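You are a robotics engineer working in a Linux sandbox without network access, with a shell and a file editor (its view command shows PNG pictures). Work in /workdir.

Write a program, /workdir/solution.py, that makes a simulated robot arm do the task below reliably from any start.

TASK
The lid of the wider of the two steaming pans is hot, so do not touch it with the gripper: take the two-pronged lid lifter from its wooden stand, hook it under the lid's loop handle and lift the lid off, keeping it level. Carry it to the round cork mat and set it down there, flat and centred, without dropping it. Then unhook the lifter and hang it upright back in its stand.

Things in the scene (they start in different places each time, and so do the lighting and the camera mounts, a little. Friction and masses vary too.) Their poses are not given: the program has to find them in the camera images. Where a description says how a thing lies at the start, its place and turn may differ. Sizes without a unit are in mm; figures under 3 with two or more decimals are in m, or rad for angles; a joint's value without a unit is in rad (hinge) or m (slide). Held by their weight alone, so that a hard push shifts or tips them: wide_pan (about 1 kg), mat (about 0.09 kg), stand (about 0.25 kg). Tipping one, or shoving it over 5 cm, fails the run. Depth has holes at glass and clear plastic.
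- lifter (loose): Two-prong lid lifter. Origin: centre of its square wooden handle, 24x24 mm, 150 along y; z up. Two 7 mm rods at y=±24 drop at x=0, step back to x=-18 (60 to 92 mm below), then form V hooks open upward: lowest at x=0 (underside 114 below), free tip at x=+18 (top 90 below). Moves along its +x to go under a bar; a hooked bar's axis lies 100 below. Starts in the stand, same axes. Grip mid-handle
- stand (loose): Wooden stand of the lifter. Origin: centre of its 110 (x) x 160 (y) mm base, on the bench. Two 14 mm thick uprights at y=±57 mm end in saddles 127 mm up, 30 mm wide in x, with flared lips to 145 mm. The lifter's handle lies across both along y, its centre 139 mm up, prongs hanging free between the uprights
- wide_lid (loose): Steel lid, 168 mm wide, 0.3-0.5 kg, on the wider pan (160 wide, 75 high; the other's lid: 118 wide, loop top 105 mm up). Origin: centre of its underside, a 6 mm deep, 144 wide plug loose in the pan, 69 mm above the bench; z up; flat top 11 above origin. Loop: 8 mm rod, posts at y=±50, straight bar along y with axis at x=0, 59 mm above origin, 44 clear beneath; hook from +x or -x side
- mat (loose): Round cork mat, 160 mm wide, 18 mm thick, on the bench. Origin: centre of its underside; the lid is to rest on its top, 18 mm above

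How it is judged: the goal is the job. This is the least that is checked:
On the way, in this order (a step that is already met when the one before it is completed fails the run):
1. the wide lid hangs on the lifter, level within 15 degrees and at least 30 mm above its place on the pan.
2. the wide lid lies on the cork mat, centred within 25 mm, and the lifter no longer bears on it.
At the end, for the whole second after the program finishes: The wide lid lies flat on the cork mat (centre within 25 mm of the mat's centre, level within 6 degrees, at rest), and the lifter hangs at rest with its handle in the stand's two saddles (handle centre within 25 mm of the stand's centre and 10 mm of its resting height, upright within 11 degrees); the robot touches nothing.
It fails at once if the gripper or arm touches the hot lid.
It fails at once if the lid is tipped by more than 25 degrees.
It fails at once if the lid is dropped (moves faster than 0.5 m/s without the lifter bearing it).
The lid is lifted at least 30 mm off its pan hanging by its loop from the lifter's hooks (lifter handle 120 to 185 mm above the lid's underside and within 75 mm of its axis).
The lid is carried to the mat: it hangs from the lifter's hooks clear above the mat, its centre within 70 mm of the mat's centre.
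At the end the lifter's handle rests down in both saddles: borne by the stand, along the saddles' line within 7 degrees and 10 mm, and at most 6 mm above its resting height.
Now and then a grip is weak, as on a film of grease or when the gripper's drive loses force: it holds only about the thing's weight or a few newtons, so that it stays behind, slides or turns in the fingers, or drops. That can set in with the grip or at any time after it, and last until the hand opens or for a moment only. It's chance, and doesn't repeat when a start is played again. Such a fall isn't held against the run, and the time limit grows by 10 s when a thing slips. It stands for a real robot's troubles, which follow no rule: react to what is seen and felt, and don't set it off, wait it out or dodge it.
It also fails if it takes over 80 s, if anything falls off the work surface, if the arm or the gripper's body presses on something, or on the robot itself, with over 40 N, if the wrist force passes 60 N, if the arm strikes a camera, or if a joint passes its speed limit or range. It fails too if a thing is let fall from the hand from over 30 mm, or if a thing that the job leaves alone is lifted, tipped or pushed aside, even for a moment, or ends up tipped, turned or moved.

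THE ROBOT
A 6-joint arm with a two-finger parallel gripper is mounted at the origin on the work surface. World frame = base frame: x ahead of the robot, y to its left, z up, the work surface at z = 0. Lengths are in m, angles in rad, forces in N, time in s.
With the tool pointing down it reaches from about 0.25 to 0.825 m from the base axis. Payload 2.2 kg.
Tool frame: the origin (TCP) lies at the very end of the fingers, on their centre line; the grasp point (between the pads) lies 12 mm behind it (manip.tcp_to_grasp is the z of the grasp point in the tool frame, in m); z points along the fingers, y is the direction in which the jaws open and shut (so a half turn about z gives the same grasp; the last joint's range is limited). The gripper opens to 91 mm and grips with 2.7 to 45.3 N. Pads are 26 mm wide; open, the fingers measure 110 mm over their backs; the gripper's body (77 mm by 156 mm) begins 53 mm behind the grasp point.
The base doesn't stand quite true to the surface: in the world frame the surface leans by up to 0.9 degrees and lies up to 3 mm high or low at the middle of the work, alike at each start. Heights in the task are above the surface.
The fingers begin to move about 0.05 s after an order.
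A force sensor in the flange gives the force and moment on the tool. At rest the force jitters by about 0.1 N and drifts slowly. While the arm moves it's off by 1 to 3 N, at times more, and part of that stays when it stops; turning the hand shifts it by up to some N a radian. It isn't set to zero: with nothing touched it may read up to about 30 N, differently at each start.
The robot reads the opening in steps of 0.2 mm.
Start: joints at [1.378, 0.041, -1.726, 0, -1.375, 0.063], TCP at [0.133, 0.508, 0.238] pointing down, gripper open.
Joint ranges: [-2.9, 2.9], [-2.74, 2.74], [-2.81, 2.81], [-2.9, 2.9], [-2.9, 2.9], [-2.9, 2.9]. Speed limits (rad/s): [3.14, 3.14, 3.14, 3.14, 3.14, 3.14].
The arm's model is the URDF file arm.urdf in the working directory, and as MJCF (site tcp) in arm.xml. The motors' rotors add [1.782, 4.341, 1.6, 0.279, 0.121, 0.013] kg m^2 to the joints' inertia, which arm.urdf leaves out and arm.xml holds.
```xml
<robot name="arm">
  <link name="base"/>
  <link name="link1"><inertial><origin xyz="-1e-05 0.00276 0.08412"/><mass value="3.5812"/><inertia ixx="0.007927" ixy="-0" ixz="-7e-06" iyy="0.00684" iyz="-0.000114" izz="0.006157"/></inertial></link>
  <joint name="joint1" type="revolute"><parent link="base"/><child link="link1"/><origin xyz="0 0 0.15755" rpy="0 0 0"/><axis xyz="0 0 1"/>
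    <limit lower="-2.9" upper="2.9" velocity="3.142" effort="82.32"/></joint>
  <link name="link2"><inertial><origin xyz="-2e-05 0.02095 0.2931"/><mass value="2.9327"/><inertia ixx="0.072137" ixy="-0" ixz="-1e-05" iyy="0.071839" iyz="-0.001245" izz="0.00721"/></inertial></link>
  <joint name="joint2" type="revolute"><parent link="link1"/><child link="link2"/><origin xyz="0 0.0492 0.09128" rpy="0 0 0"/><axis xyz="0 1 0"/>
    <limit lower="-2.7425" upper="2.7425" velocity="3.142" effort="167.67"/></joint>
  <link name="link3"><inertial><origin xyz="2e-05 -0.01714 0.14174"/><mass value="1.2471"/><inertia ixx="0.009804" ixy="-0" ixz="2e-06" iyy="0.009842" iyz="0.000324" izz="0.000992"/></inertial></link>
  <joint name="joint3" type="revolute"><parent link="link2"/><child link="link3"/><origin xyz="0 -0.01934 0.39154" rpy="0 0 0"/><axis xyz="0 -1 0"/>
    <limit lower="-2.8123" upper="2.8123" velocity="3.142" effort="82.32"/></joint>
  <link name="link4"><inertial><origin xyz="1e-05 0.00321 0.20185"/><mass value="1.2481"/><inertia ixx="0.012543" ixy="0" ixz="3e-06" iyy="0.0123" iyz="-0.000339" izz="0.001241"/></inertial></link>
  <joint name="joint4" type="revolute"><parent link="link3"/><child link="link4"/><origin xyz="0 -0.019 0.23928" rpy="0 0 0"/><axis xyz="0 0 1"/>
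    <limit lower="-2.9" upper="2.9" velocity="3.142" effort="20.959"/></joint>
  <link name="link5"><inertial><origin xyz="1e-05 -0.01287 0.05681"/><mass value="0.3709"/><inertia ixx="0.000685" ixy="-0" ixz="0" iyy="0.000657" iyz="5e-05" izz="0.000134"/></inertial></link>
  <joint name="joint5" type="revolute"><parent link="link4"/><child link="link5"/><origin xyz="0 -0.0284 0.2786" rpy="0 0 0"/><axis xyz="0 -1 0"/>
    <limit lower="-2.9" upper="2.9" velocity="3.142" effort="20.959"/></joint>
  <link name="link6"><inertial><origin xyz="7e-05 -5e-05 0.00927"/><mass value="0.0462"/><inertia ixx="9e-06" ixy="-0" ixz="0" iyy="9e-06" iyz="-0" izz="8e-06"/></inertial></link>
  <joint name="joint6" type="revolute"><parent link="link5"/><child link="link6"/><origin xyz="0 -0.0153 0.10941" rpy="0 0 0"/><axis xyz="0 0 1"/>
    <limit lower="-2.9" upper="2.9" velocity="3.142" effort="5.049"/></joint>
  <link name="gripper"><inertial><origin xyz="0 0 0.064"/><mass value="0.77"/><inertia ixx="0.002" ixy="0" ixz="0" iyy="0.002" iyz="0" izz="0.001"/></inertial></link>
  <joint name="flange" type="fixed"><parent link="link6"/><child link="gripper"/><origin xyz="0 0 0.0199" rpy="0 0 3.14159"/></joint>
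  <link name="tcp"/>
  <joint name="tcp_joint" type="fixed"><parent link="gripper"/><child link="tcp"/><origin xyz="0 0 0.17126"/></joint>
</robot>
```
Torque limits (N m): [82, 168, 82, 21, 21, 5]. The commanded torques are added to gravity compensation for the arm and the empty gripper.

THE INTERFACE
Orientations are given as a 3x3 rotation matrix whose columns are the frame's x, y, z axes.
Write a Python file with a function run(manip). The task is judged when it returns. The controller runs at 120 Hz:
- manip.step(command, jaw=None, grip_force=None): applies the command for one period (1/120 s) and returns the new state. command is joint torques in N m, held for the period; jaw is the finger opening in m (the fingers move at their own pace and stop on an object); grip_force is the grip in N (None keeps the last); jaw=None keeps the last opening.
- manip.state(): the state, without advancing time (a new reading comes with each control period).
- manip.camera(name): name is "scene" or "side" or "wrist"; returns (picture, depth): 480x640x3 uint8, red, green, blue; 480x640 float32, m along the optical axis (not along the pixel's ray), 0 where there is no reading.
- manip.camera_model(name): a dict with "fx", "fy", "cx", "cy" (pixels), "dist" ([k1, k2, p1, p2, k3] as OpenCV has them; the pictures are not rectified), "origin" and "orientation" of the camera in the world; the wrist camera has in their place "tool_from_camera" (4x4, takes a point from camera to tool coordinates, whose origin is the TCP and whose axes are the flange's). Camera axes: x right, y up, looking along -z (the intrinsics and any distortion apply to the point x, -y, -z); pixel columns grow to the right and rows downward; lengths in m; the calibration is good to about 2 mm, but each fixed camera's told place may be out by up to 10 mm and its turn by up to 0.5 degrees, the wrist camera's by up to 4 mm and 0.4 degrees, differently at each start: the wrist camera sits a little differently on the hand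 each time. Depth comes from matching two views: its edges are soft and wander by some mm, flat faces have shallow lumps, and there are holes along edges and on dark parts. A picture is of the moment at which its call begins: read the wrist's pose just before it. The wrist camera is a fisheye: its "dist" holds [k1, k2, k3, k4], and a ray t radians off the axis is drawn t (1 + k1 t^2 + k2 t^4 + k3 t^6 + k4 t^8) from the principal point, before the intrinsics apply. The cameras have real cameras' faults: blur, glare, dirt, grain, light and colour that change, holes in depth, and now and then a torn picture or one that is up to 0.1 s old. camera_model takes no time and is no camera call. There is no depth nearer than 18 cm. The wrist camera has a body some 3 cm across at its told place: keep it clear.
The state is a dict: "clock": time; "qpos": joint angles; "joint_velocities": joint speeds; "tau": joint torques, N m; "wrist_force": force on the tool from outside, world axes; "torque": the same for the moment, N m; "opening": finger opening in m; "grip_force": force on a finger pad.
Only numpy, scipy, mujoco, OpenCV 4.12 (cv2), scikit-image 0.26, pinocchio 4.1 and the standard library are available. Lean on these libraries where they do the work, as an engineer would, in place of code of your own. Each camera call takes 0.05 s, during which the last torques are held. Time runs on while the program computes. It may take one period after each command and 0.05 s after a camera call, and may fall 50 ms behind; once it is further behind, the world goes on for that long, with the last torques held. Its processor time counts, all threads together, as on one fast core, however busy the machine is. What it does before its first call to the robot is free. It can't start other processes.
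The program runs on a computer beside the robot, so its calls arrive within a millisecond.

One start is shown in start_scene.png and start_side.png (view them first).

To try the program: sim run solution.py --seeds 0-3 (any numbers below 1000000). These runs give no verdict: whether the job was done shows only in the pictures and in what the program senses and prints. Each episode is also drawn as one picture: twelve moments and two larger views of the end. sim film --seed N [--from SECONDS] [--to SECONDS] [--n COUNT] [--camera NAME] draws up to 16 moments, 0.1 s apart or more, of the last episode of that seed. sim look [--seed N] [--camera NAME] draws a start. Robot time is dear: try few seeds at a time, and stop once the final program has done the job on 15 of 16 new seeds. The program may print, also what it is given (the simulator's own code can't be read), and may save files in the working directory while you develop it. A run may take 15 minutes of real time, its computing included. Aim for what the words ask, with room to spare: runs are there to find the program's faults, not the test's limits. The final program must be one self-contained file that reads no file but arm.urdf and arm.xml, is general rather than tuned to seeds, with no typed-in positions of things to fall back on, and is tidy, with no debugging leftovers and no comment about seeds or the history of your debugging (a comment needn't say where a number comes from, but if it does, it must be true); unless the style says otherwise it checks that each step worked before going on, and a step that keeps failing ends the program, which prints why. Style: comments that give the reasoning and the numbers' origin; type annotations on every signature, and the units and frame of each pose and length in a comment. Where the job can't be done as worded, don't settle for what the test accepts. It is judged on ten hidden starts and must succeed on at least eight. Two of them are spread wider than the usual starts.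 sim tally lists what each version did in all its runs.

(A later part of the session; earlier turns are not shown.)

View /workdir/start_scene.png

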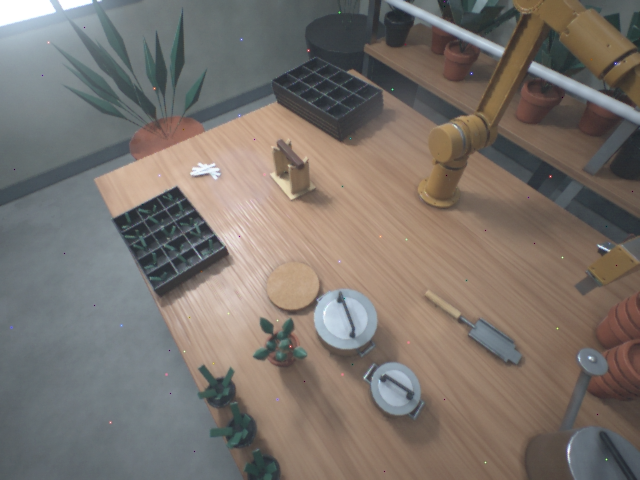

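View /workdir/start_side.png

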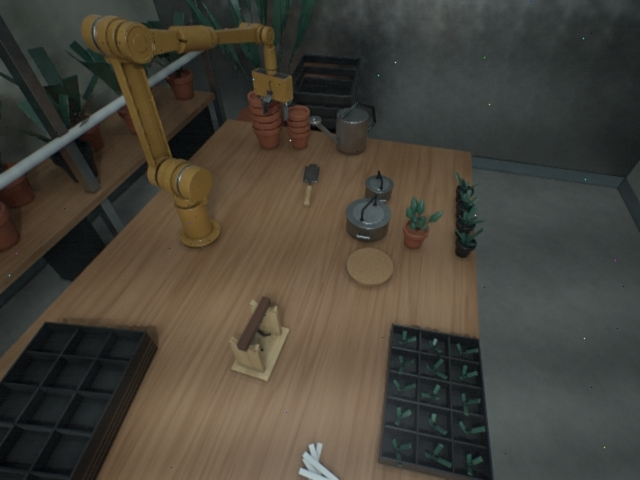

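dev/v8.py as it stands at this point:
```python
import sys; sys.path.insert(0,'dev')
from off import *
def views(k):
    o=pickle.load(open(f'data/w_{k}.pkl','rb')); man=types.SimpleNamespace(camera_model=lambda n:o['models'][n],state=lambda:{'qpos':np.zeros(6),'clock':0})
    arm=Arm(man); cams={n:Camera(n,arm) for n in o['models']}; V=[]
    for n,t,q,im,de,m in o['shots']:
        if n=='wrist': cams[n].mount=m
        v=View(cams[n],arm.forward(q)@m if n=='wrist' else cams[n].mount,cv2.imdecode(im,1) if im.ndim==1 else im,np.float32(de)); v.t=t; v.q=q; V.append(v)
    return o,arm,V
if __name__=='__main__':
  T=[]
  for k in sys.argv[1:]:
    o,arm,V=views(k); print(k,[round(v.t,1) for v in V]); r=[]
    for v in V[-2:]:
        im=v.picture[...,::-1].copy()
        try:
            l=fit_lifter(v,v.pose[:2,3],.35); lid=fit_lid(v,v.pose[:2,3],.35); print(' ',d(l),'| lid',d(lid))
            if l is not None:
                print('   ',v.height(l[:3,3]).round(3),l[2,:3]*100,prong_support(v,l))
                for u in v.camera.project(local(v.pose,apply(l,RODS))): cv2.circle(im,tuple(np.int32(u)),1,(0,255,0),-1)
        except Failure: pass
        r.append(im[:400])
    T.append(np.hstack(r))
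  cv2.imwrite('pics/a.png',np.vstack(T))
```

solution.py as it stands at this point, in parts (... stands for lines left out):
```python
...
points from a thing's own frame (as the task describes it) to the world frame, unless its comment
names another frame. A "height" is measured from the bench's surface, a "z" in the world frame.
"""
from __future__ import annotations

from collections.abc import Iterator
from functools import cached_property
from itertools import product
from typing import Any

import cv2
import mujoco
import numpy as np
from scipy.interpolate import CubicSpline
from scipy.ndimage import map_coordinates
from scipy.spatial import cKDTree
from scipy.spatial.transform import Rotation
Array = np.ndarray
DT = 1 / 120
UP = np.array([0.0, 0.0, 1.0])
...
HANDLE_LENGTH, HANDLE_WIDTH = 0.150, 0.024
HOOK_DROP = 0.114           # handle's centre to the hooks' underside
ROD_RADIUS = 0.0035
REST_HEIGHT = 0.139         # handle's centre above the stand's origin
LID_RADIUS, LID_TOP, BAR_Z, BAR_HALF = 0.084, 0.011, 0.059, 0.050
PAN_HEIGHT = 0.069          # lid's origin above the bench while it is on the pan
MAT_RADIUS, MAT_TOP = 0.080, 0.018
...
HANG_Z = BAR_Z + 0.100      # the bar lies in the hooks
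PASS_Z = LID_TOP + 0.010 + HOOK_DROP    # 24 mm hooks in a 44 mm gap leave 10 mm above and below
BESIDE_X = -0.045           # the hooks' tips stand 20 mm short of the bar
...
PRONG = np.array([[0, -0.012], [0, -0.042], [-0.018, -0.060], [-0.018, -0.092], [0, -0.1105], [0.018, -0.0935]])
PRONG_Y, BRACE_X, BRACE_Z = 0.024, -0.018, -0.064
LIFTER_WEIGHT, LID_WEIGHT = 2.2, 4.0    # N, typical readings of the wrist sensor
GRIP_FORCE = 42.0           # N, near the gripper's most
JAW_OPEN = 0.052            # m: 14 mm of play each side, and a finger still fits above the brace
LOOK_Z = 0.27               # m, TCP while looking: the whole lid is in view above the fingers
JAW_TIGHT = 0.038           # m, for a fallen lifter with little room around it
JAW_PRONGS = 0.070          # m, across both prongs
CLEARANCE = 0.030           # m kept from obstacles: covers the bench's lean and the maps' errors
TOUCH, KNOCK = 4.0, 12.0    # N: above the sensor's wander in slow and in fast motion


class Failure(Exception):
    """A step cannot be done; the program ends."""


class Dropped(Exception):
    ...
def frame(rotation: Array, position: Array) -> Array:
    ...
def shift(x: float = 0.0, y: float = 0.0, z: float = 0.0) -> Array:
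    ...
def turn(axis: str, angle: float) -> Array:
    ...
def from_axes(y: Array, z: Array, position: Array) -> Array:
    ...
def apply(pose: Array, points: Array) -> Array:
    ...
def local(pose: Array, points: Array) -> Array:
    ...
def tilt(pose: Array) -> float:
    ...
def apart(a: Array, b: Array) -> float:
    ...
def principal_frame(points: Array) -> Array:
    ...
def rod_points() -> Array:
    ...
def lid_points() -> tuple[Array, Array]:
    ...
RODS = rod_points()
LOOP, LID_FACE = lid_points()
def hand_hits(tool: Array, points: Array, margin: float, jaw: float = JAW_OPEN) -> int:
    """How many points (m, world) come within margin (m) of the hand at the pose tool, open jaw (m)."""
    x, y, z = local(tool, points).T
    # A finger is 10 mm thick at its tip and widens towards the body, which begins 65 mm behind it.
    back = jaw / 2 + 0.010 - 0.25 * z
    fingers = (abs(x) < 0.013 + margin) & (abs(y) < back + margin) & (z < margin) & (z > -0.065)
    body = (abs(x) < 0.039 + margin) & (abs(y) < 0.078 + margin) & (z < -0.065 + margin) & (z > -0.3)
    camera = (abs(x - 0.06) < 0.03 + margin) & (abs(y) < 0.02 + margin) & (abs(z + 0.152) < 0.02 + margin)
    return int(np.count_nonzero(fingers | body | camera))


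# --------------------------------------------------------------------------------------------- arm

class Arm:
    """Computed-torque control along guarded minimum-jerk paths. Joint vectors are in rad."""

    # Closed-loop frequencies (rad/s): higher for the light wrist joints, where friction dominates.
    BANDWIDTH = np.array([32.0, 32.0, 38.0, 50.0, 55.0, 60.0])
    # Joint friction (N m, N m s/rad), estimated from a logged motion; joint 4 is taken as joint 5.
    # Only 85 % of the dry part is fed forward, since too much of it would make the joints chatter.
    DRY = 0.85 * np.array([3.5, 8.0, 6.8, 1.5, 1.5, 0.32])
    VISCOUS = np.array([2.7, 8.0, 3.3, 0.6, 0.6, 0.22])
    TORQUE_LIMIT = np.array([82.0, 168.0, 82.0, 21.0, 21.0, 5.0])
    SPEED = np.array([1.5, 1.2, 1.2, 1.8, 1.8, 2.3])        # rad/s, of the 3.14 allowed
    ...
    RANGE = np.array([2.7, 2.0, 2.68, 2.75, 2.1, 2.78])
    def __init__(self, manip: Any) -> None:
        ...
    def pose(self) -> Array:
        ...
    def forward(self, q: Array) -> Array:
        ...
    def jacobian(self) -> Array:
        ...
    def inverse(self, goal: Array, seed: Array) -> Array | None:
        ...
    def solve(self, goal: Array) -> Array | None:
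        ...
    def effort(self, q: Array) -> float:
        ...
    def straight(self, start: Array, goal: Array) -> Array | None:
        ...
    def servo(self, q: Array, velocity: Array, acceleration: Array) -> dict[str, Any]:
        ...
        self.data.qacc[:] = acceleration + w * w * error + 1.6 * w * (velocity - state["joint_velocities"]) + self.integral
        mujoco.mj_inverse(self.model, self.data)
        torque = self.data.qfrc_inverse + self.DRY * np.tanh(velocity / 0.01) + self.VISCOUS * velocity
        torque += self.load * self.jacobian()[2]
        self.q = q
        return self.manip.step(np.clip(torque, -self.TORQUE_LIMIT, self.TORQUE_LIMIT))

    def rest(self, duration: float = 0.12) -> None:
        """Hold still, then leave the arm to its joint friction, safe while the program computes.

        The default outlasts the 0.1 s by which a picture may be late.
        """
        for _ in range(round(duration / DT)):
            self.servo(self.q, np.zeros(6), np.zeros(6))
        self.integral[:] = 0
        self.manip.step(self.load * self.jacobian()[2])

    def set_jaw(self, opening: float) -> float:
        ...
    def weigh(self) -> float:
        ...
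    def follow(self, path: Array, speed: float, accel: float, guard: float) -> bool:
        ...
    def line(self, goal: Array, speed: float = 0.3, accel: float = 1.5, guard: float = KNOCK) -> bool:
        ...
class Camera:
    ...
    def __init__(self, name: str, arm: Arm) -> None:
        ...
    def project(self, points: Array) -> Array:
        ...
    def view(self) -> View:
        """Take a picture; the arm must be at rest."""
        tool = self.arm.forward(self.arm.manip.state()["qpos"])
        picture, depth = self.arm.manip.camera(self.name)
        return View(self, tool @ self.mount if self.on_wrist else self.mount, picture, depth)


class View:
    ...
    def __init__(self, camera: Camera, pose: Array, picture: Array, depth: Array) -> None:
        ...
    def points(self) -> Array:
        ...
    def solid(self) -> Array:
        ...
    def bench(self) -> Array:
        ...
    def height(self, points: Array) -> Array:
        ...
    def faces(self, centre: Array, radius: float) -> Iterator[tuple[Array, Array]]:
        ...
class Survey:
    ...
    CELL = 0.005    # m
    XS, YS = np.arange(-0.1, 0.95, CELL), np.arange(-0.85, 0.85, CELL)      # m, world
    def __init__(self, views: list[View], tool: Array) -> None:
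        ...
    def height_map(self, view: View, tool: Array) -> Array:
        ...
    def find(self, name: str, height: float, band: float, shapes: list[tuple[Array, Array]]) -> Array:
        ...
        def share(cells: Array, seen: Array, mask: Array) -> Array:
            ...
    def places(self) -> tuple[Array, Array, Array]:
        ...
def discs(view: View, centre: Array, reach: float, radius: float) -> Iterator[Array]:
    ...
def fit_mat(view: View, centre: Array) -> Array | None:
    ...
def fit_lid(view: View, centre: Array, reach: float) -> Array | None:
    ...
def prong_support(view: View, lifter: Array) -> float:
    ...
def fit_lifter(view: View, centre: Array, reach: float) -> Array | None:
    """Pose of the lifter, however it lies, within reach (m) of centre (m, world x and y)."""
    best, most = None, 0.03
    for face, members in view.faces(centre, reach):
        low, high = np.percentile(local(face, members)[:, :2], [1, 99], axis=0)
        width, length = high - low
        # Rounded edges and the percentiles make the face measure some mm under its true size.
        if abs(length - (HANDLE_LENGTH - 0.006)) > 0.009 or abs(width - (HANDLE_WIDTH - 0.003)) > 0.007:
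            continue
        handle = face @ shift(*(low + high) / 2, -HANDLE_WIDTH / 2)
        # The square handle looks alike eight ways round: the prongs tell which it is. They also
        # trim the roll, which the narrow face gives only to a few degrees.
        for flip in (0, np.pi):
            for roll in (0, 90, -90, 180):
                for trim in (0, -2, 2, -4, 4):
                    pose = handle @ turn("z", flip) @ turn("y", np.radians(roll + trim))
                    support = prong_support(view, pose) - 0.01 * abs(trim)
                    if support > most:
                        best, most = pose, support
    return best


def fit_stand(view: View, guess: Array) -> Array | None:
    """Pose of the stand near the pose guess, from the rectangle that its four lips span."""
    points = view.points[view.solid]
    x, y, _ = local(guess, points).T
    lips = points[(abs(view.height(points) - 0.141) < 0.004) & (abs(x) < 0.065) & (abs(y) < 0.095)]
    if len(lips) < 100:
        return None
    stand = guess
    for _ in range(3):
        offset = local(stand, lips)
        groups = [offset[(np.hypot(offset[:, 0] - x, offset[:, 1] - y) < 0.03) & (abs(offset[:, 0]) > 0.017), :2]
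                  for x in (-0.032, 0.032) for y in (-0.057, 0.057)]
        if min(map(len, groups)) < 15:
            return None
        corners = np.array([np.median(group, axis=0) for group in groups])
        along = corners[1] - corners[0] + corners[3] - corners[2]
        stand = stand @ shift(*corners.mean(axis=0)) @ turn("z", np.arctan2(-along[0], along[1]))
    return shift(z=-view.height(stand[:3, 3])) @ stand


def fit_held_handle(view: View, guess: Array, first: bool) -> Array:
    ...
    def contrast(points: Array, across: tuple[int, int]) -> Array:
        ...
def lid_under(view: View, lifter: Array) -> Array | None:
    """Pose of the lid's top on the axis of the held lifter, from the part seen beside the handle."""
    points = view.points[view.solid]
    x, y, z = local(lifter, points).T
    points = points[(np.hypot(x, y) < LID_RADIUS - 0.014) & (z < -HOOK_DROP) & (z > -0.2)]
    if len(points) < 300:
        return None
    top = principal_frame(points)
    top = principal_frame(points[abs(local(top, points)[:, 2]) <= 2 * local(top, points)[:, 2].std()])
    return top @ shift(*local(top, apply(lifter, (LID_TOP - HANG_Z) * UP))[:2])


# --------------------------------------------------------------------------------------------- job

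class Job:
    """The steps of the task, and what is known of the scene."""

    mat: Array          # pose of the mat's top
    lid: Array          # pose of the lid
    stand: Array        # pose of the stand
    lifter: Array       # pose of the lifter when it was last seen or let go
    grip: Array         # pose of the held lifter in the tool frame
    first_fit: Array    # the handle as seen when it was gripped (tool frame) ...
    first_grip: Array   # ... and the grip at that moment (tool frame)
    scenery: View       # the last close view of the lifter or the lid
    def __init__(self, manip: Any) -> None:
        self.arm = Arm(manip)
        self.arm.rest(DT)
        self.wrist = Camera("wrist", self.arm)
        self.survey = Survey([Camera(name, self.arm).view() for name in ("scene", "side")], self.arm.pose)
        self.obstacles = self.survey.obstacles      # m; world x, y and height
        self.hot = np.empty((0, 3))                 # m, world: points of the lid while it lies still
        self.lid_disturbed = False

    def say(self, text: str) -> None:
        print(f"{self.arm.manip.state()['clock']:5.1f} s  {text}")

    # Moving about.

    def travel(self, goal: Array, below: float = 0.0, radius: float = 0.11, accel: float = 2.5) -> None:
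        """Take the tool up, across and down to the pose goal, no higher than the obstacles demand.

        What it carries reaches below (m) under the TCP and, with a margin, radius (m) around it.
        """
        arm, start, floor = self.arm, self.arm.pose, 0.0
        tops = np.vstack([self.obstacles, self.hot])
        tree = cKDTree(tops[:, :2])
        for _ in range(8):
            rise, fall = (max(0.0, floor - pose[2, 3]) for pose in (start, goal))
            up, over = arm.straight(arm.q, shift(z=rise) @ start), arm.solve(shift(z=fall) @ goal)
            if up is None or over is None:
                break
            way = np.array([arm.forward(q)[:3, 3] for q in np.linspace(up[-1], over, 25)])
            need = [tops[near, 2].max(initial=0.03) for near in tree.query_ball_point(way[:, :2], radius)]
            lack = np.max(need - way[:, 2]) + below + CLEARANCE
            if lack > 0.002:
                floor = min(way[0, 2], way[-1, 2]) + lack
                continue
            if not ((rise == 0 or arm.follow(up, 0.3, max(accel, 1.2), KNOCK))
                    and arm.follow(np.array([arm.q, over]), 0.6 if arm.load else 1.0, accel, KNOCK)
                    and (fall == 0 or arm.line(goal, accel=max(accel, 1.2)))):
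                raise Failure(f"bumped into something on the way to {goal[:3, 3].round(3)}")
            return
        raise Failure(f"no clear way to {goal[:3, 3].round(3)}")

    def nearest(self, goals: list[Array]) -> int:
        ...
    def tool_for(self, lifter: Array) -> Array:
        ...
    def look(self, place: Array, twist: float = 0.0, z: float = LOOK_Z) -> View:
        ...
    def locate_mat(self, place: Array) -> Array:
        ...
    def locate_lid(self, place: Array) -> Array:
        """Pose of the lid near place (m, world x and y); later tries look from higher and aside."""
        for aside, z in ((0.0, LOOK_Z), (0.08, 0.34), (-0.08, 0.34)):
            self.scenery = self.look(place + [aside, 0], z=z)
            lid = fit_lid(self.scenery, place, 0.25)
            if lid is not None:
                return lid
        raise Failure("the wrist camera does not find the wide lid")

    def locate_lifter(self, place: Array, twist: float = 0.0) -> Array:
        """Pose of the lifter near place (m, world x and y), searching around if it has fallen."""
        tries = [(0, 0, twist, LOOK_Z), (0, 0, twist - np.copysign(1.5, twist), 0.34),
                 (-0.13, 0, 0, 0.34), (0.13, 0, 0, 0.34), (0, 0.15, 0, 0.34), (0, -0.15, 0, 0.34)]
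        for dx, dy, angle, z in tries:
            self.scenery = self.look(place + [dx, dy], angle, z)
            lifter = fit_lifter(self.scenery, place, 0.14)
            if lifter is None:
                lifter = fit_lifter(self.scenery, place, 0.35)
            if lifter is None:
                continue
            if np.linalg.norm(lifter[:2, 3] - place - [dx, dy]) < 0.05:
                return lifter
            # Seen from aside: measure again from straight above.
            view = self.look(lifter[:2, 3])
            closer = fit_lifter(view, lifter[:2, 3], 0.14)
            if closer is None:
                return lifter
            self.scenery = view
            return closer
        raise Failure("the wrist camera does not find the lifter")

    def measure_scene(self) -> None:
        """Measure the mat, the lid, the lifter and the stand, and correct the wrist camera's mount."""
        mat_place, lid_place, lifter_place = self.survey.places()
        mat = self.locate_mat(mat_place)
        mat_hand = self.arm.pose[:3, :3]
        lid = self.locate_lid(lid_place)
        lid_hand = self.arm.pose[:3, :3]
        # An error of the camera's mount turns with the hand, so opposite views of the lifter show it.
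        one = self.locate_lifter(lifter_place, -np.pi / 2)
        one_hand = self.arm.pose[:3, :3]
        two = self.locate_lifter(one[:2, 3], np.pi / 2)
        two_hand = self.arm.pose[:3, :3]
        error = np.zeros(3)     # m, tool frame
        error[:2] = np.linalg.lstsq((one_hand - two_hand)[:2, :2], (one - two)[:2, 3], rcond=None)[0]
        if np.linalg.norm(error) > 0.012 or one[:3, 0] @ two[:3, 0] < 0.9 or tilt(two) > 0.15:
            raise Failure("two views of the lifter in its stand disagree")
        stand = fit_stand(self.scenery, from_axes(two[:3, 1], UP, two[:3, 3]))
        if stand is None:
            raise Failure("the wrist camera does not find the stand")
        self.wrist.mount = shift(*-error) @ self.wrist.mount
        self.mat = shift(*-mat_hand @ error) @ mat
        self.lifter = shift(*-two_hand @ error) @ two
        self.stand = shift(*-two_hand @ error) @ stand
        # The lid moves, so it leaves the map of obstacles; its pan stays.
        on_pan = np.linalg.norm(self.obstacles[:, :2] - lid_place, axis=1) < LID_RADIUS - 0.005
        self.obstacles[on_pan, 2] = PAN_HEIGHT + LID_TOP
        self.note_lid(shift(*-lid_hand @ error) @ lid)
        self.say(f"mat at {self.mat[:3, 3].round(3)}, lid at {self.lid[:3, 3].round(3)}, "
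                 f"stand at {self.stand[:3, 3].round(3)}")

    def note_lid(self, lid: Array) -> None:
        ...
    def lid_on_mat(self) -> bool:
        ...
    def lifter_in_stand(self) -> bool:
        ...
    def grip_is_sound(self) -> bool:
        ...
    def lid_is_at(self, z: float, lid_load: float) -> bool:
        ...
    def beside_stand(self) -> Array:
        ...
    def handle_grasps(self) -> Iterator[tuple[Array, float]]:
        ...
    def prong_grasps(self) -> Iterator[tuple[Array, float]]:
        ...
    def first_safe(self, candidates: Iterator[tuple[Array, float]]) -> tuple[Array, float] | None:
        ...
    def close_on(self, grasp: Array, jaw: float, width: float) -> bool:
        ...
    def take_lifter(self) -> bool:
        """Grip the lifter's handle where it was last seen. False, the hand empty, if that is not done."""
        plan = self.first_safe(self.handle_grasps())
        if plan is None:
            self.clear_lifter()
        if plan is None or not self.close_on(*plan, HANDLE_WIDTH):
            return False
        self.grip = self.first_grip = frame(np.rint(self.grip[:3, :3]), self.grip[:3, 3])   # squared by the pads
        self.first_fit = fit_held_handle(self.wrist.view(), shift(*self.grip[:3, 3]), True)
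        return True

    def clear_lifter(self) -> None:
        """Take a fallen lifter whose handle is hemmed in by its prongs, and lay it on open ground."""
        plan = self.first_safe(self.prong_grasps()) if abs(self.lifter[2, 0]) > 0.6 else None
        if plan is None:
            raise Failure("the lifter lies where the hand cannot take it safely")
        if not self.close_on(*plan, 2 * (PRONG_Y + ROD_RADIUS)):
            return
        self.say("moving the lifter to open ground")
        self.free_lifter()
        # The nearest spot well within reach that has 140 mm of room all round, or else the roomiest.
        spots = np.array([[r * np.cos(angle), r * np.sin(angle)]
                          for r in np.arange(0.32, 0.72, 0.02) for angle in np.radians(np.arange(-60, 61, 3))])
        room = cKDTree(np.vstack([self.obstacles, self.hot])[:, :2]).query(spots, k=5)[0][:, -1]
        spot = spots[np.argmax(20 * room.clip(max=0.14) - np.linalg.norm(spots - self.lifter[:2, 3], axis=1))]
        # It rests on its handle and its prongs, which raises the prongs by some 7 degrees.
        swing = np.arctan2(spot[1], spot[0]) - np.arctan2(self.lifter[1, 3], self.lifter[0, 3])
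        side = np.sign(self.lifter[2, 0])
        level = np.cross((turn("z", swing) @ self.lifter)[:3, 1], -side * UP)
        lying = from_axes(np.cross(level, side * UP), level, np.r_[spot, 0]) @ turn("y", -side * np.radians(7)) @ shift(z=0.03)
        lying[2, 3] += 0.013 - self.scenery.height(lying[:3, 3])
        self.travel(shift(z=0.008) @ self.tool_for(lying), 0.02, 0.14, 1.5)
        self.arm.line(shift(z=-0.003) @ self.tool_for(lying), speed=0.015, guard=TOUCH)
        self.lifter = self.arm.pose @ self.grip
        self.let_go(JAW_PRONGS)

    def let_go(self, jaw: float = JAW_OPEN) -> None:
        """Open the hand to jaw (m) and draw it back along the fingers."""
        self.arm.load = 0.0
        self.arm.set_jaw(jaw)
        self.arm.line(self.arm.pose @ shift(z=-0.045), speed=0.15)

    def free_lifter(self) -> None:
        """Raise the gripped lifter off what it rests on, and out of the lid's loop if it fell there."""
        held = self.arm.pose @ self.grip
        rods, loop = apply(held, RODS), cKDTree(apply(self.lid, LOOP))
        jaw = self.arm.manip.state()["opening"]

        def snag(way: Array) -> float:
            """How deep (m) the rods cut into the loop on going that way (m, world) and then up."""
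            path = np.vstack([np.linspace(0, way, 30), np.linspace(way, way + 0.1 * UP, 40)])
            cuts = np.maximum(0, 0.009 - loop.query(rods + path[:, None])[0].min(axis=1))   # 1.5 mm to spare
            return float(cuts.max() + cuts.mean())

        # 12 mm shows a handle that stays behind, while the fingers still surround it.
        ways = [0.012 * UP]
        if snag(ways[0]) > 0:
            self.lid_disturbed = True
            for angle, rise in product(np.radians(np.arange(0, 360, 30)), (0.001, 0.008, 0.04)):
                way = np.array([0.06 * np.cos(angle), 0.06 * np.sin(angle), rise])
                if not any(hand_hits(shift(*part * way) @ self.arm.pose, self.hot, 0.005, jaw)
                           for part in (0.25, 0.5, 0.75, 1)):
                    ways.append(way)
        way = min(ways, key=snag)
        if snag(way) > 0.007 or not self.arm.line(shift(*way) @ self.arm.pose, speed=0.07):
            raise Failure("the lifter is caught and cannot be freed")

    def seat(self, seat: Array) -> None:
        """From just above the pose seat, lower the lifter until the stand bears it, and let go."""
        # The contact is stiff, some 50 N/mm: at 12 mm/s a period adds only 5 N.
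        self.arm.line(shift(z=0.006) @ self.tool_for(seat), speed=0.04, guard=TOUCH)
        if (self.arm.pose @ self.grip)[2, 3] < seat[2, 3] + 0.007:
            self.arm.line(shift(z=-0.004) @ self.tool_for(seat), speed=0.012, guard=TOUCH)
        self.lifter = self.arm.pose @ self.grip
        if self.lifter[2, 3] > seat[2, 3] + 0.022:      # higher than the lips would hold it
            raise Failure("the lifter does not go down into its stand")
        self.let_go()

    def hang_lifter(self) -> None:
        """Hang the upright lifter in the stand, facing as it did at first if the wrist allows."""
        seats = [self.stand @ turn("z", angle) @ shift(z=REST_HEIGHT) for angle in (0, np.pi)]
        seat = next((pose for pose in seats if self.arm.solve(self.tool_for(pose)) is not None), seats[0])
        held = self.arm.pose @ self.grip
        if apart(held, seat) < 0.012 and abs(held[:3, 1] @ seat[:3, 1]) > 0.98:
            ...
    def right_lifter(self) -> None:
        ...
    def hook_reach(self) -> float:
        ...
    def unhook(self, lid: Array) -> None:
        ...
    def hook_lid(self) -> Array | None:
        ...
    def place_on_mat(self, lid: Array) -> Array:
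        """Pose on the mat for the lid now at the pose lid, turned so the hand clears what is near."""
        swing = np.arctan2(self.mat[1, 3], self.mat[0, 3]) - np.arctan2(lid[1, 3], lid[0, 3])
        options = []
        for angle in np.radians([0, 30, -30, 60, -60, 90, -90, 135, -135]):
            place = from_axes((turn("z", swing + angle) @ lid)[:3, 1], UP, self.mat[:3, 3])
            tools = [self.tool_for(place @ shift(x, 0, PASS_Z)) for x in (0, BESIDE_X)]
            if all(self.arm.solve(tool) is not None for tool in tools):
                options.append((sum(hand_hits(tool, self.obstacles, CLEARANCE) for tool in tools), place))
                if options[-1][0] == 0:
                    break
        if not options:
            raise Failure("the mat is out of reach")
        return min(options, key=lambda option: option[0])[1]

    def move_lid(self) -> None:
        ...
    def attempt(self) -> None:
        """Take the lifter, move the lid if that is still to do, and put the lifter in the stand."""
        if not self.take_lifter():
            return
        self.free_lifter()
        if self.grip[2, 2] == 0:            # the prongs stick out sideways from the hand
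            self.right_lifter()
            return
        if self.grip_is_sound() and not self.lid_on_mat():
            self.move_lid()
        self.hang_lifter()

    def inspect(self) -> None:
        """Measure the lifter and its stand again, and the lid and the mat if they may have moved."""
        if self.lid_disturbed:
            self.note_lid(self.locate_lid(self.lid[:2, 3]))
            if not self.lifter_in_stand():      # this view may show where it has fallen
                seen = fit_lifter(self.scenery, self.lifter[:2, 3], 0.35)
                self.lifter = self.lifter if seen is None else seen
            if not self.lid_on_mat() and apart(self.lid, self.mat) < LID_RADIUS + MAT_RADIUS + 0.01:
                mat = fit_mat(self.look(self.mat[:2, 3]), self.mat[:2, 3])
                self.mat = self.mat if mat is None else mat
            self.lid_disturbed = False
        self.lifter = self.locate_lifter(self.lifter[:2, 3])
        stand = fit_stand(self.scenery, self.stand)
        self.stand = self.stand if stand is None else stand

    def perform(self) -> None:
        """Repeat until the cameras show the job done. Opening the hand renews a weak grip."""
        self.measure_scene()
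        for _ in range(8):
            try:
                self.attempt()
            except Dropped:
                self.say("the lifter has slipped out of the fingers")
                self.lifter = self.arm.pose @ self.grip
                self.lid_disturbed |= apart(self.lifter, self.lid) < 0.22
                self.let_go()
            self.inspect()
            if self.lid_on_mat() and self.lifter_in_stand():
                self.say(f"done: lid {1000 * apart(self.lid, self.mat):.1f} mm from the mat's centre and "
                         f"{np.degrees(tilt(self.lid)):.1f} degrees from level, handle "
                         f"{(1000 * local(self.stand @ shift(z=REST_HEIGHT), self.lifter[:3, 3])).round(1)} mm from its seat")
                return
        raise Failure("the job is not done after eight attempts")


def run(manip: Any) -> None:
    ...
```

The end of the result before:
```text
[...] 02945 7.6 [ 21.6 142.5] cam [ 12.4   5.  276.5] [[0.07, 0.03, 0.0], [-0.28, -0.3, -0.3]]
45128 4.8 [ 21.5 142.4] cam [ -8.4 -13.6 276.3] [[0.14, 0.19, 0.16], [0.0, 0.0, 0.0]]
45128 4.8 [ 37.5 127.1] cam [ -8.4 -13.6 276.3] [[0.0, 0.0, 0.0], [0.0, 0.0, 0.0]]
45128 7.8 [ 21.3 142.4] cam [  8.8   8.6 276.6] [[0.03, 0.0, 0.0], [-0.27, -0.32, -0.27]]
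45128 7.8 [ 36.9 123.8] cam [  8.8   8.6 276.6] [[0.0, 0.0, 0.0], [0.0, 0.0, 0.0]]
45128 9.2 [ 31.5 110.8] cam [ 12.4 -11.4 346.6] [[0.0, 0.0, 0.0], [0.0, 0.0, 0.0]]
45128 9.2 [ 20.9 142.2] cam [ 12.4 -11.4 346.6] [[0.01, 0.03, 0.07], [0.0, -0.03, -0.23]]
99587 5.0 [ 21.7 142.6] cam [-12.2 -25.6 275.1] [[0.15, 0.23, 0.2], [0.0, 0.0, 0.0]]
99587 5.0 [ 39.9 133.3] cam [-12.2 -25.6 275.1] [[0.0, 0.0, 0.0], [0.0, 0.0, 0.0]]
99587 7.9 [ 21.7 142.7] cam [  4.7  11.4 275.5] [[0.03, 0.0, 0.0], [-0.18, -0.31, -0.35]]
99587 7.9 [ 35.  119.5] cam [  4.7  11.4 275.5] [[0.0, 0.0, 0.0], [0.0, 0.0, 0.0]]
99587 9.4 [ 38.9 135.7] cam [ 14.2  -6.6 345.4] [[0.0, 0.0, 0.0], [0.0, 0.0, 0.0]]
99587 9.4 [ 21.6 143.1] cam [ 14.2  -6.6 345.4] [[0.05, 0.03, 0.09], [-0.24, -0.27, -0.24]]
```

```bash
cd /workdir; python3 - <<'EOF'
s=open('solution.py').read()
def rep(a,b):
    global s
    assert s.count(a)==1,a; s=s.replace(a,b)
def between(a,b,new):
    global s
    i=s.index(a); j=s.index(b,i); s=s[:i]+new+s[j:]
between('    def rest(self','        for _ in range(round(duration','''    def rest(self, duration: float = 0.05) -> None:
        """Hold still for duration (s), then leave the arm to its joint friction while the program computes."""
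''')
rep('''        """Take a picture; the arm must be at rest."""
''','''        """Take a picture, once the arm has stood for the 0.1 s by which one may be late."""
        self.arm.rest()
''')
rep("        self.arm.rest(DT)\n","")
rep("1.8, 1.8, 2.3])","1.8, 1.8, 2.5])")
rep("best, most = None, 0.03","best, most = None, -0.05")
rep("HANDLE_LENGTH - 0.006","HANDLE_LENGTH - 0.007")
between("        for flip in (0, np.pi):","    return best\n",'''        ways = []
        for flip, roll in product((0, np.pi), (0, 90, -90, 180)):
            trims = [(handle @ turn("z", flip) @ turn("y", np.radians(roll + trim)), trim) for trim in (0, -2, 2, -4, 4)]
            ways.append(max(((prong_support(view, pose) - 0.03 * abs(trim), pose) for pose, trim in trims), key=itemgetter(0)))
        (rival, _), (support, pose) = sorted(ways, key=itemgetter(0))[-2:]
        # From straight above the handle hides the prongs; then it counts that the rivals are refuted.
        if support > max(most, rival + 0.1):
            best, most = pose, support
''')
rep("from itertools import product\n","from itertools import product\nfrom operator import itemgetter\n")
rep("min(options, key=lambda option: option[0])[1]","min(options, key=itemgetter(0))[1]")
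between("    points = view.points[view.solid]\n    x, y, _ = local(guess","    for _ in range(3):\n        offset",'''    points = view.points[view.solid]
    offset = local(guess, points[abs(view.height(points) - 0.141) < 0.004])
    offset = offset[np.hypot(offset[:, 0], offset[:, 1]) < reach]
    if len(offset) < 100:
        return None
    lips = apply(guess, offset)
    corners = cv2.boxPoints(cv2.minAreaRect(np.float32(offset[:, :2])))
    along = max(np.diff(corners, axis=0), key=np.linalg.norm)
    along *= np.copysign(1, along[1])
    stand = guess @ shift(*corners.mean(axis=0)) @ turn("z", np.arctan2(-along[0], along[1]))
''')
rep('''def fit_stand(view: View, guess: Array) -> Array | None:
    """Pose of the stand near the pose guess, from the rectangle that its four lips span."""''','''def fit_stand(view: View, guess: Array, reach: float = 0.09) -> Array | None:
    """Pose of the stand, from the rectangle that its four lips span within reach (m) of the pose guess."""''')
rep("self.locate_lifter(lifter_place, -np.pi / 2)","self.locate_lifter(lifter_place, 1.25)")
rep("self.locate_lifter(one[:2, 3], np.pi / 2)","self.locate_lifter(one[:2, 3], -1.25)")
rep("so opposite views of the lifter show it.","so two views of the lifter show it.")
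between("    def locate_lifter","    def measure_scene",'''    def locate_lifter(self, place: Array, twist: float = 0.0, z: float = LOOK_Z) -> Array:
        """Pose of the lifter near place (m, world x and y), searching around; twist and z as in look."""
        tries = [(0, 0, z), (-0.04, 0, 0.30), (-0.15, 0, 0.36), (0.15, 0, 0.36), (0, 0.15, 0.36), (0, -0.15, 0.36)]
        for dx, dy, z in tries:
            self.scenery = self.look(place + [dx, dy], twist, z)
            lifter = fit_lifter(self.scenery, place, 0.14)
            if lifter is None:
                lifter = fit_lifter(self.scenery, place, 0.35)
            if lifter is None:
                continue
            if np.linalg.norm(lifter[:2, 3] - place - [dx, dy]) < 0.1:
                return lifter
            # Seen from far aside: measure again from above, which also shows the room around it.
            view = self.look(lifter[:2, 3], twist)
            closer = fit_lifter(view, lifter[:2, 3], 0.14)
            if closer is None:
                return lifter
            self.scenery = view
            return closer
        raise Failure("the wrist camera does not find the lifter")

    def locate_stand(self) -> None:
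        """Measure the stand again, as a falling lifter may have knocked it aside."""
        for twist in (0.0, -1.2):
            view = self.look(self.stand[:2, 3], twist, 0.30)
            for reach in (0.09, 0.13, 0.17):
                stand = fit_stand(view, self.stand, reach)
                if stand is not None:
                    self.stand = stand
                    lips = apply(stand, np.array(list(product((-0.035, 0.035), (-0.06, 0, 0.06), (0.151,)))))
                    self.obstacles = np.vstack([self.obstacles, lips])
                    return
        self.say("the stand cannot be measured: taking it to be where it was")

''')
rep("""            self.scenery = self.look(place + [aside, 0], z=z)
            lid = fit_lid(self.scenery, place, 0.25)
""","""            lid = fit_lid(self.look(place + [aside, 0], z=z), place, 0.25)
""")
rep("# the last close view of the lifter or the lid","# the last close view of the lifter")
rep("        self.lid_disturbed = False\n\n    def say","        self.lid_disturbed = False                  # it may have moved since it was measured\n\n    def say")
between("        self.grip = self.first_grip = frame(np.rint","    def clear_lifter",'''        self.note_grip()
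        return True

    def note_grip(self) -> None:
        """Record a fresh grip on the handle, as the reference for later slips."""
        self.grip = self.first_grip = frame(np.rint(self.grip[:3, :3]), self.grip[:3, 3])   # squared by the pads
        self.first_fit = fit_held_handle(self.wrist.view(), shift(*self.grip[:3, 3]), True)

    def regrip(self) -> None:
        """Put the barely raised lifter back in its saddles, open the hand, and grip and raise it anew."""
        arm = self.arm
        grasp = self.lifter @ np.linalg.inv(self.first_grip)
        arm.line(shift(z=max(0.0, (self.lifter - arm.pose @ self.grip)[2, 3] * -1 - 0.002) * -1) @ arm.pose, speed=0.04, guard=TOUCH)
        arm.load = 0.0
        arm.set_jaw(JAW_TIGHT)
        arm.line(grasp, speed=0.06, guard=TOUCH)
        arm.set_jaw(0.0)
        arm.load, self.grip = LIFTER_WEIGHT, self.first_grip
        self.note_grip()
        self.free_lifter()

''')
rep("""        arm.line(shift(z=max(0.0, (self.lifter - arm.pose @ self.grip)[2, 3] * -1 - 0.002) * -1) @ arm.pose, speed=0.04, guard=TOUCH)
""","""        raised = (arm.pose @ self.grip - self.lifter)[2, 3]
        if raised > 0.003:
            arm.line(shift(z=0.002 - raised) @ arm.pose, speed=0.04, guard=TOUCH)
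""")
rep("        grasp = self.lifter @ np.linalg.inv(self.first_grip)\n","        grasp = shift(z=-TRIAL_LIFT) @ arm.pose\n")
rep("TOUCH, KNOCK = ","TRIAL_LIFT = 0.012          # m: shows a handle that stays behind, while the fingers still surround it\nTOUCH, KNOCK = ")
between("    def free_lifter","    def seat(",'''    def free_lifter(self) -> None:
        """Raise the gripped lifter off what it rests on, and out of the lid's loop if it fell there."""
        held = self.arm.pose @ self.grip
        loop, jaw = cKDTree(apply(self.lid, LOOP)), self.arm.manip.state()["opening"]

        def snag(way: list[Array]) -> float:
            """How deep (m) the rods cut into the loop on going through those poses and then up."""
            stops = [apply(pose, RODS) for pose in (held, *way, shift(z=0.1) @ way[-1])]
            path = np.vstack([np.linspace(a, b, 30) for a, b in zip(stops[:-1], stops[1:])])
            gaps = loop.query(path, distance_upper_bound=0.01)[0].min(axis=1)
            cuts = np.maximum(0, 0.010 - gaps)      # they touch at 7.5 mm, so 2.5 mm is to spare
            return float(cuts[15:].max() + cuts.mean())     # it may start out touching

        straight_up = shift(z=TRIAL_LIFT) @ held
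        if snag([straight_up]) == 0:
            self.arm.line(self.tool_for(straight_up), speed=0.07)
            return
        # Lying flat, the hooks span 43 mm and jam in the 44 mm gap; tipped about their heels they pass.
        self.lid_disturbed = True
        heel = shift(BRACE_X, 0, -0.092)
        ways = [[straight_up]]
        for angle in np.radians([0, 20, 35]):
            tipped = held @ heel @ turn("y", angle * np.sign(held[2, 0])) @ np.linalg.inv(heel)
            tipped = shift(z=LID_TOP + ROD_RADIUS + 0.003 - local(self.lid, apply(tipped, RODS))[:, 2].min()) @ tipped
            tipped = shift(z=max(0.0, held[2, 3] + 0.002 - tipped[2, 3])) @ tipped
            for heading, rise in product(np.radians(np.arange(0, 360, 30)), (0.0, 0.04)):
                pull = np.array([0.06 * np.cos(heading), 0.06 * np.sin(heading), rise])
                tools = [self.tool_for(shift(*part * pull) @ tipped) for part in (0, 0.5, 1)]
                if not any(hand_hits(tool, self.hot, 0.005, jaw) for tool in tools):
                    ways.append([tipped, shift(*pull) @ tipped])
        way = min(ways, key=snag)
        # The pan slides at about 4 N, so the pull is guarded below that.
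        if snag(way) > 0.005 or not all(self.arm.line(self.tool_for(pose), speed=0.07, guard=guard)
                                        for pose, guard in zip(way, (2 * TOUCH, 2.5))):
            raise Failure("the lifter is caught in the lid's loop and cannot be freed")

''')
between("        self.free_lifter()\n        if self.grip[2, 2] == 0","    def perform",'''        self.free_lifter()
        if self.grip[2, 2] == 0:            # the prongs stick out sideways from the hand
            self.right_lifter()
            return
        sound = self.grip_is_sound()
        for _ in range(3):
            if not sound and self.lifter_in_stand():
                self.regrip()
                sound = self.grip_is_sound()
        if sound and not self.lid_on_mat():
            self.move_lid()
        self.hang_lifter()

    def inspect(self, fallen: bool) -> None:
        """Measure the lifter again, and whatever else may have moved."""
        self.lifter = self.locate_lifter(self.lifter[:2, 3], z=0.34 if fallen else LOOK_Z)
        stand = fit_stand(self.scenery, self.stand)
        if stand is not None:
            self.stand = stand
        elif fallen and apart(self.lifter, self.stand) < 0.3:
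            self.locate_stand()
        if self.lid_disturbed or (fallen and apart(self.lifter, self.lid) < 0.25):
            self.note_lid(self.locate_lid(self.lid[:2, 3]))
            self.lid_disturbed = False
        if fallen and not self.lid_on_mat() and min(apart(self.lid, self.mat), apart(self.lifter, self.mat)) < 0.18:
            mat = fit_mat(self.look(self.mat[:2, 3]), self.mat[:2, 3])
            self.mat = self.mat if mat is None else mat

''')
rep("""            try:
                self.attempt()
            except Dropped:
""","""            fallen = False
            try:
                self.attempt()
            except Dropped:
""")
rep("""                self.lifter = self.arm.pose @ self.grip
                self.lid_disturbed |= apart(self.lifter, self.lid) < 0.22
""","""                self.lifter, fallen = self.arm.pose @ self.grip, True
""")
rep("            self.inspect()\n","            self.inspect(fallen)\n")
rep("radius: float = 0.11, accel: float = 2.5","radius: float = 0.11, accel: float = 3.0")
open('solution.py','w').write(s)
EOF
OMP_NUM_THREADS=1 python3 dev/off.py | head -28; cat > dev/v13.py <<'EOF'
import sys; sys.path.insert(0,'dev')
from v8 import *
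o,arm,V=views('59824'); l=fit_lifter(V[6],V[6].pose[:2,3],.2); S=from_axes(l[:3,1],UP,l[:3,3])
for i in (4,5,6,16,17): print([d(fit_stand(V[i],S,r)) for r in (.09,.13,.17)])
for k in ('39751','59824','62141','72932','02945','45128','99587'):
    o,arm,V=views(k); print(k,[d(fit_lifter(v,v.pose[:2,3],.14))[22:] for v in V[4:6]])
for k,li,di in (('62141',-2,-2),('39751',-2,-4)):
    o,arm,V=views(k); j=Job.__new__(Job); j.arm=arm; arm.q=V[li].q; j.survey=Survey(V[:2],arm.forward(V[0].q)); m,l,h=j.survey.places(); j.obstacles=j.survey.obstacles
    j.obstacles[np.linalg.norm(j.obstacles[:,:2]-l,axis=1)<.079,2]=.08
    j.stand=shift(*h); j.scenery=V[li]; j.lifter=fit_lifter(V[li],V[li].pose[:2,3],.35); j.note_lid(fit_lid(V[di],V[di].pose[:2,3],.35))
    g=j.first_safe(j.handle_grasps())[0]; arm.q=arm.solve(g); j.grip=np.linalg.inv(g)@j.lifter; arm.manip.state=lambda:{'opening':.024}
    arm.line=lambda g,**k:(print('   line',(g-arm.pose)[:3,3]*1e3,(g@j.grip)[2,:3]*100,arm.straight(arm.q,g) is not None),True)[1]; t=time.process_time()
    try: j.free_lifter()
    except Failure as e: print(e)
    print(time.process_time()-t)
EOF
OMP_NUM_THREADS=1 python3 dev/v13.py
```

```text
data/cap1_1799213782268745935.pkl [450. 185.] [655.  -5.] [ 455. -185.] 0.77 0.17896638790810843
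2 [454.  183.9  19. ] yaw 0.0 tilt 0.0 0.05 
4 [660.3  -5.4  71.1] yaw 149.7 tilt 1.0 0.07 
6 [663.4  -4.2  71.1] yaw 149.8 tilt 0.6 0.12 
8 [ 464.4 -184.9  144.3] yaw -10.7 tilt 2.2 0.08 [0.08, -0.19] [ 463.8 -188.5    5.3] yaw -10.8 tilt 0.0
10 [ 467.  -186.5  144.3] yaw -10.8 tilt 0.5 0.08 [0.24, 0.0] [ 466.2 -189.4    5.3] yaw -10.7 tilt 0.0
12 [ 466.6 -188.3  144.4] yaw -10.8 tilt 1.4 0.07 [0.26, 0.0] [ 464.9 -192.     5.3] yaw -10.0 tilt 0.0
data/cap1_1799213782635263309.pkl [580. 305.] [505.  35.] [ 410. -320.] 0.81 0.18002657475360126
2 [583.7 307.   15. ] yaw 0.0 tilt 0.0 0.06 
4 [508.4  33.4  70. ] yaw -176.6 tilt 0.8 0.12 
6 [505.1  33.3  69.9] yaw -176.5 tilt 0.8 0.06 
8 [ 409.9 -323.3  144.2] yaw -8.6 tilt 1.5 0.06 [0.11, -0.2] [ 410.5 -322.4    5.4] yaw -8.7 tilt 0.0
10 [ 406.5 -324.7  144.2] yaw -8.7 tilt 0.7 0.07 [0.18, 0.0] [ 407.1 -324.     5.4] yaw -9.3 tilt 0.0
12 [ 405.3 -321.5  144.2] yaw -8.8 tilt 0.7 0.07 [0.27, 0.0] [ 405.1 -320.3    5.4] yaw -8.6 tilt 0.0
data/cap1_1799213782873984773.pkl [485. 110.] [ 615. -155.] [ 565. -370.] 0.7 0.17957956716060633
2 [480.6 117.8  20.1] yaw 0.0 tilt 0.0 0.05 
4 [ 611.8 -148.1   73.5] yaw 139.4 tilt 1.0 0.06 
6 [ 615.  -147.    73.5] yaw 139.4 tilt 0.8 0.11 
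8 [ 563.3 -361.   145.8] yaw 11.5 tilt 2.4 0.06 [0.12, -0.19] [ 563.2 -359.7    6.9] yaw 11.6 tilt 0.0
10 [ 566.  -360.4  145.9] yaw 11.4 tilt 1.0 0.07 [0.22, 0.0] [ 566.9 -359.6    7. ] yaw 10.7 tilt 0.0
12 [ 566.7 -362.8  145.8] yaw 11.2 tilt 1.3 0.07 [0.34, 0.0] [ 566.3 -361.8    7. ] yaw 11.4 tilt 0.0
data/cap1_1799213785022955194.pkl [670. -20.] [465. -25.] [ 550. -220.] 0.71 0.18038608888201646
2 [662.7 -25.   21.9] yaw 0.0 tilt 0.0 0.05 
4 [458.9 -29.6  74.9] yaw -167.6 tilt 0.8 0.17 
6 [460.4 -27.5  74.9] yaw -167.5 tilt 0.6 0.1 
8 [ 545.1 -221.4  146.1] yaw -4.8 tilt 1.5 0.08 [0.16, -0.16] [ 545.4 -223.     7.1] yaw -5.0 tilt 0.0
10 [ 545.8 -220.6  146.1] yaw -4.8 tilt 0.6 0.06 [0.2, 0.0] [ 545.7 -221.6    7.1] yaw -5.0 tilt 0.0
12 [ 546.7 -221.   146.1] yaw -4.8 tilt 1.1 0.08 [0.31, 0.0] [ 546.5 -222.     7.1] yaw -5.0 tilt 0.0
['[ 570.8 -237.7    5.4] yaw -16.4 tilt 0.0', '[ 570.8 -237.7    5.4] yaw -16.4 tilt 0.0', '[ 570.8 -237.7    5.4] yaw -16.4 tilt 0.0']
['[ 571.5 -236.8    5.4] yaw -16.4 tilt 0.0', '[ 571.5 -236.8    5.4] yaw -16.4 tilt 0.0', '[ 571.5 -236.8    5.4] yaw -16.4 tilt 0.0']
['[ 571.7 -237.7    5.3] yaw -16.2 tilt 0.0', '[ 571.7 -237.7    5.3] yaw -16.2 tilt 0.0', '[ 571.7 -237.7    5.3] yaw -16.2 tilt 0.0']
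['None', '[ 551.1 -285.1    6.3] yaw -5.8 tilt 0.0', '[ 551.1 -285.1    6.3] yaw -5.8 tilt 0.0']
['None', '[ 551.3 -285.2    6.1] yaw -5.4 tilt 0.0', '[ 551.3 -285.2    6.1] yaw -5.4 tilt 0.0']
39751 [' yaw -16.6 tilt 2.1', ' yaw -16.4 tilt 0.8']
59824 [' yaw -16.4 tilt 0.8', ' yaw -16.3 tilt 0.7']
62141 [' yaw 6.3 tilt 0.7', ' yaw 6.6 tilt 0.9']
72932 [' yaw 1.0 tilt 0.6', ' yaw 1.0 tilt 1.1']
02945 [' yaw 18.2 tilt 0.5', ' yaw 18.1 tilt 1.3']
45128 [' yaw 3.3 tilt 0.6', ' yaw 3.4 tilt 1.0']
99587 [' yaw -15.6 tilt 0.5', ' yaw -15.6 tilt 1.0']
   line [ 6.2 -0.3 32.6] [97.4 -1.2 22.6] True
   line [-53.8  -0.3  32.6] [97.4 -1.2 22.6] True
0.0910402389999998
the lifter is caught in the lid's loop and cannot be freed
0.08036756599999961
```

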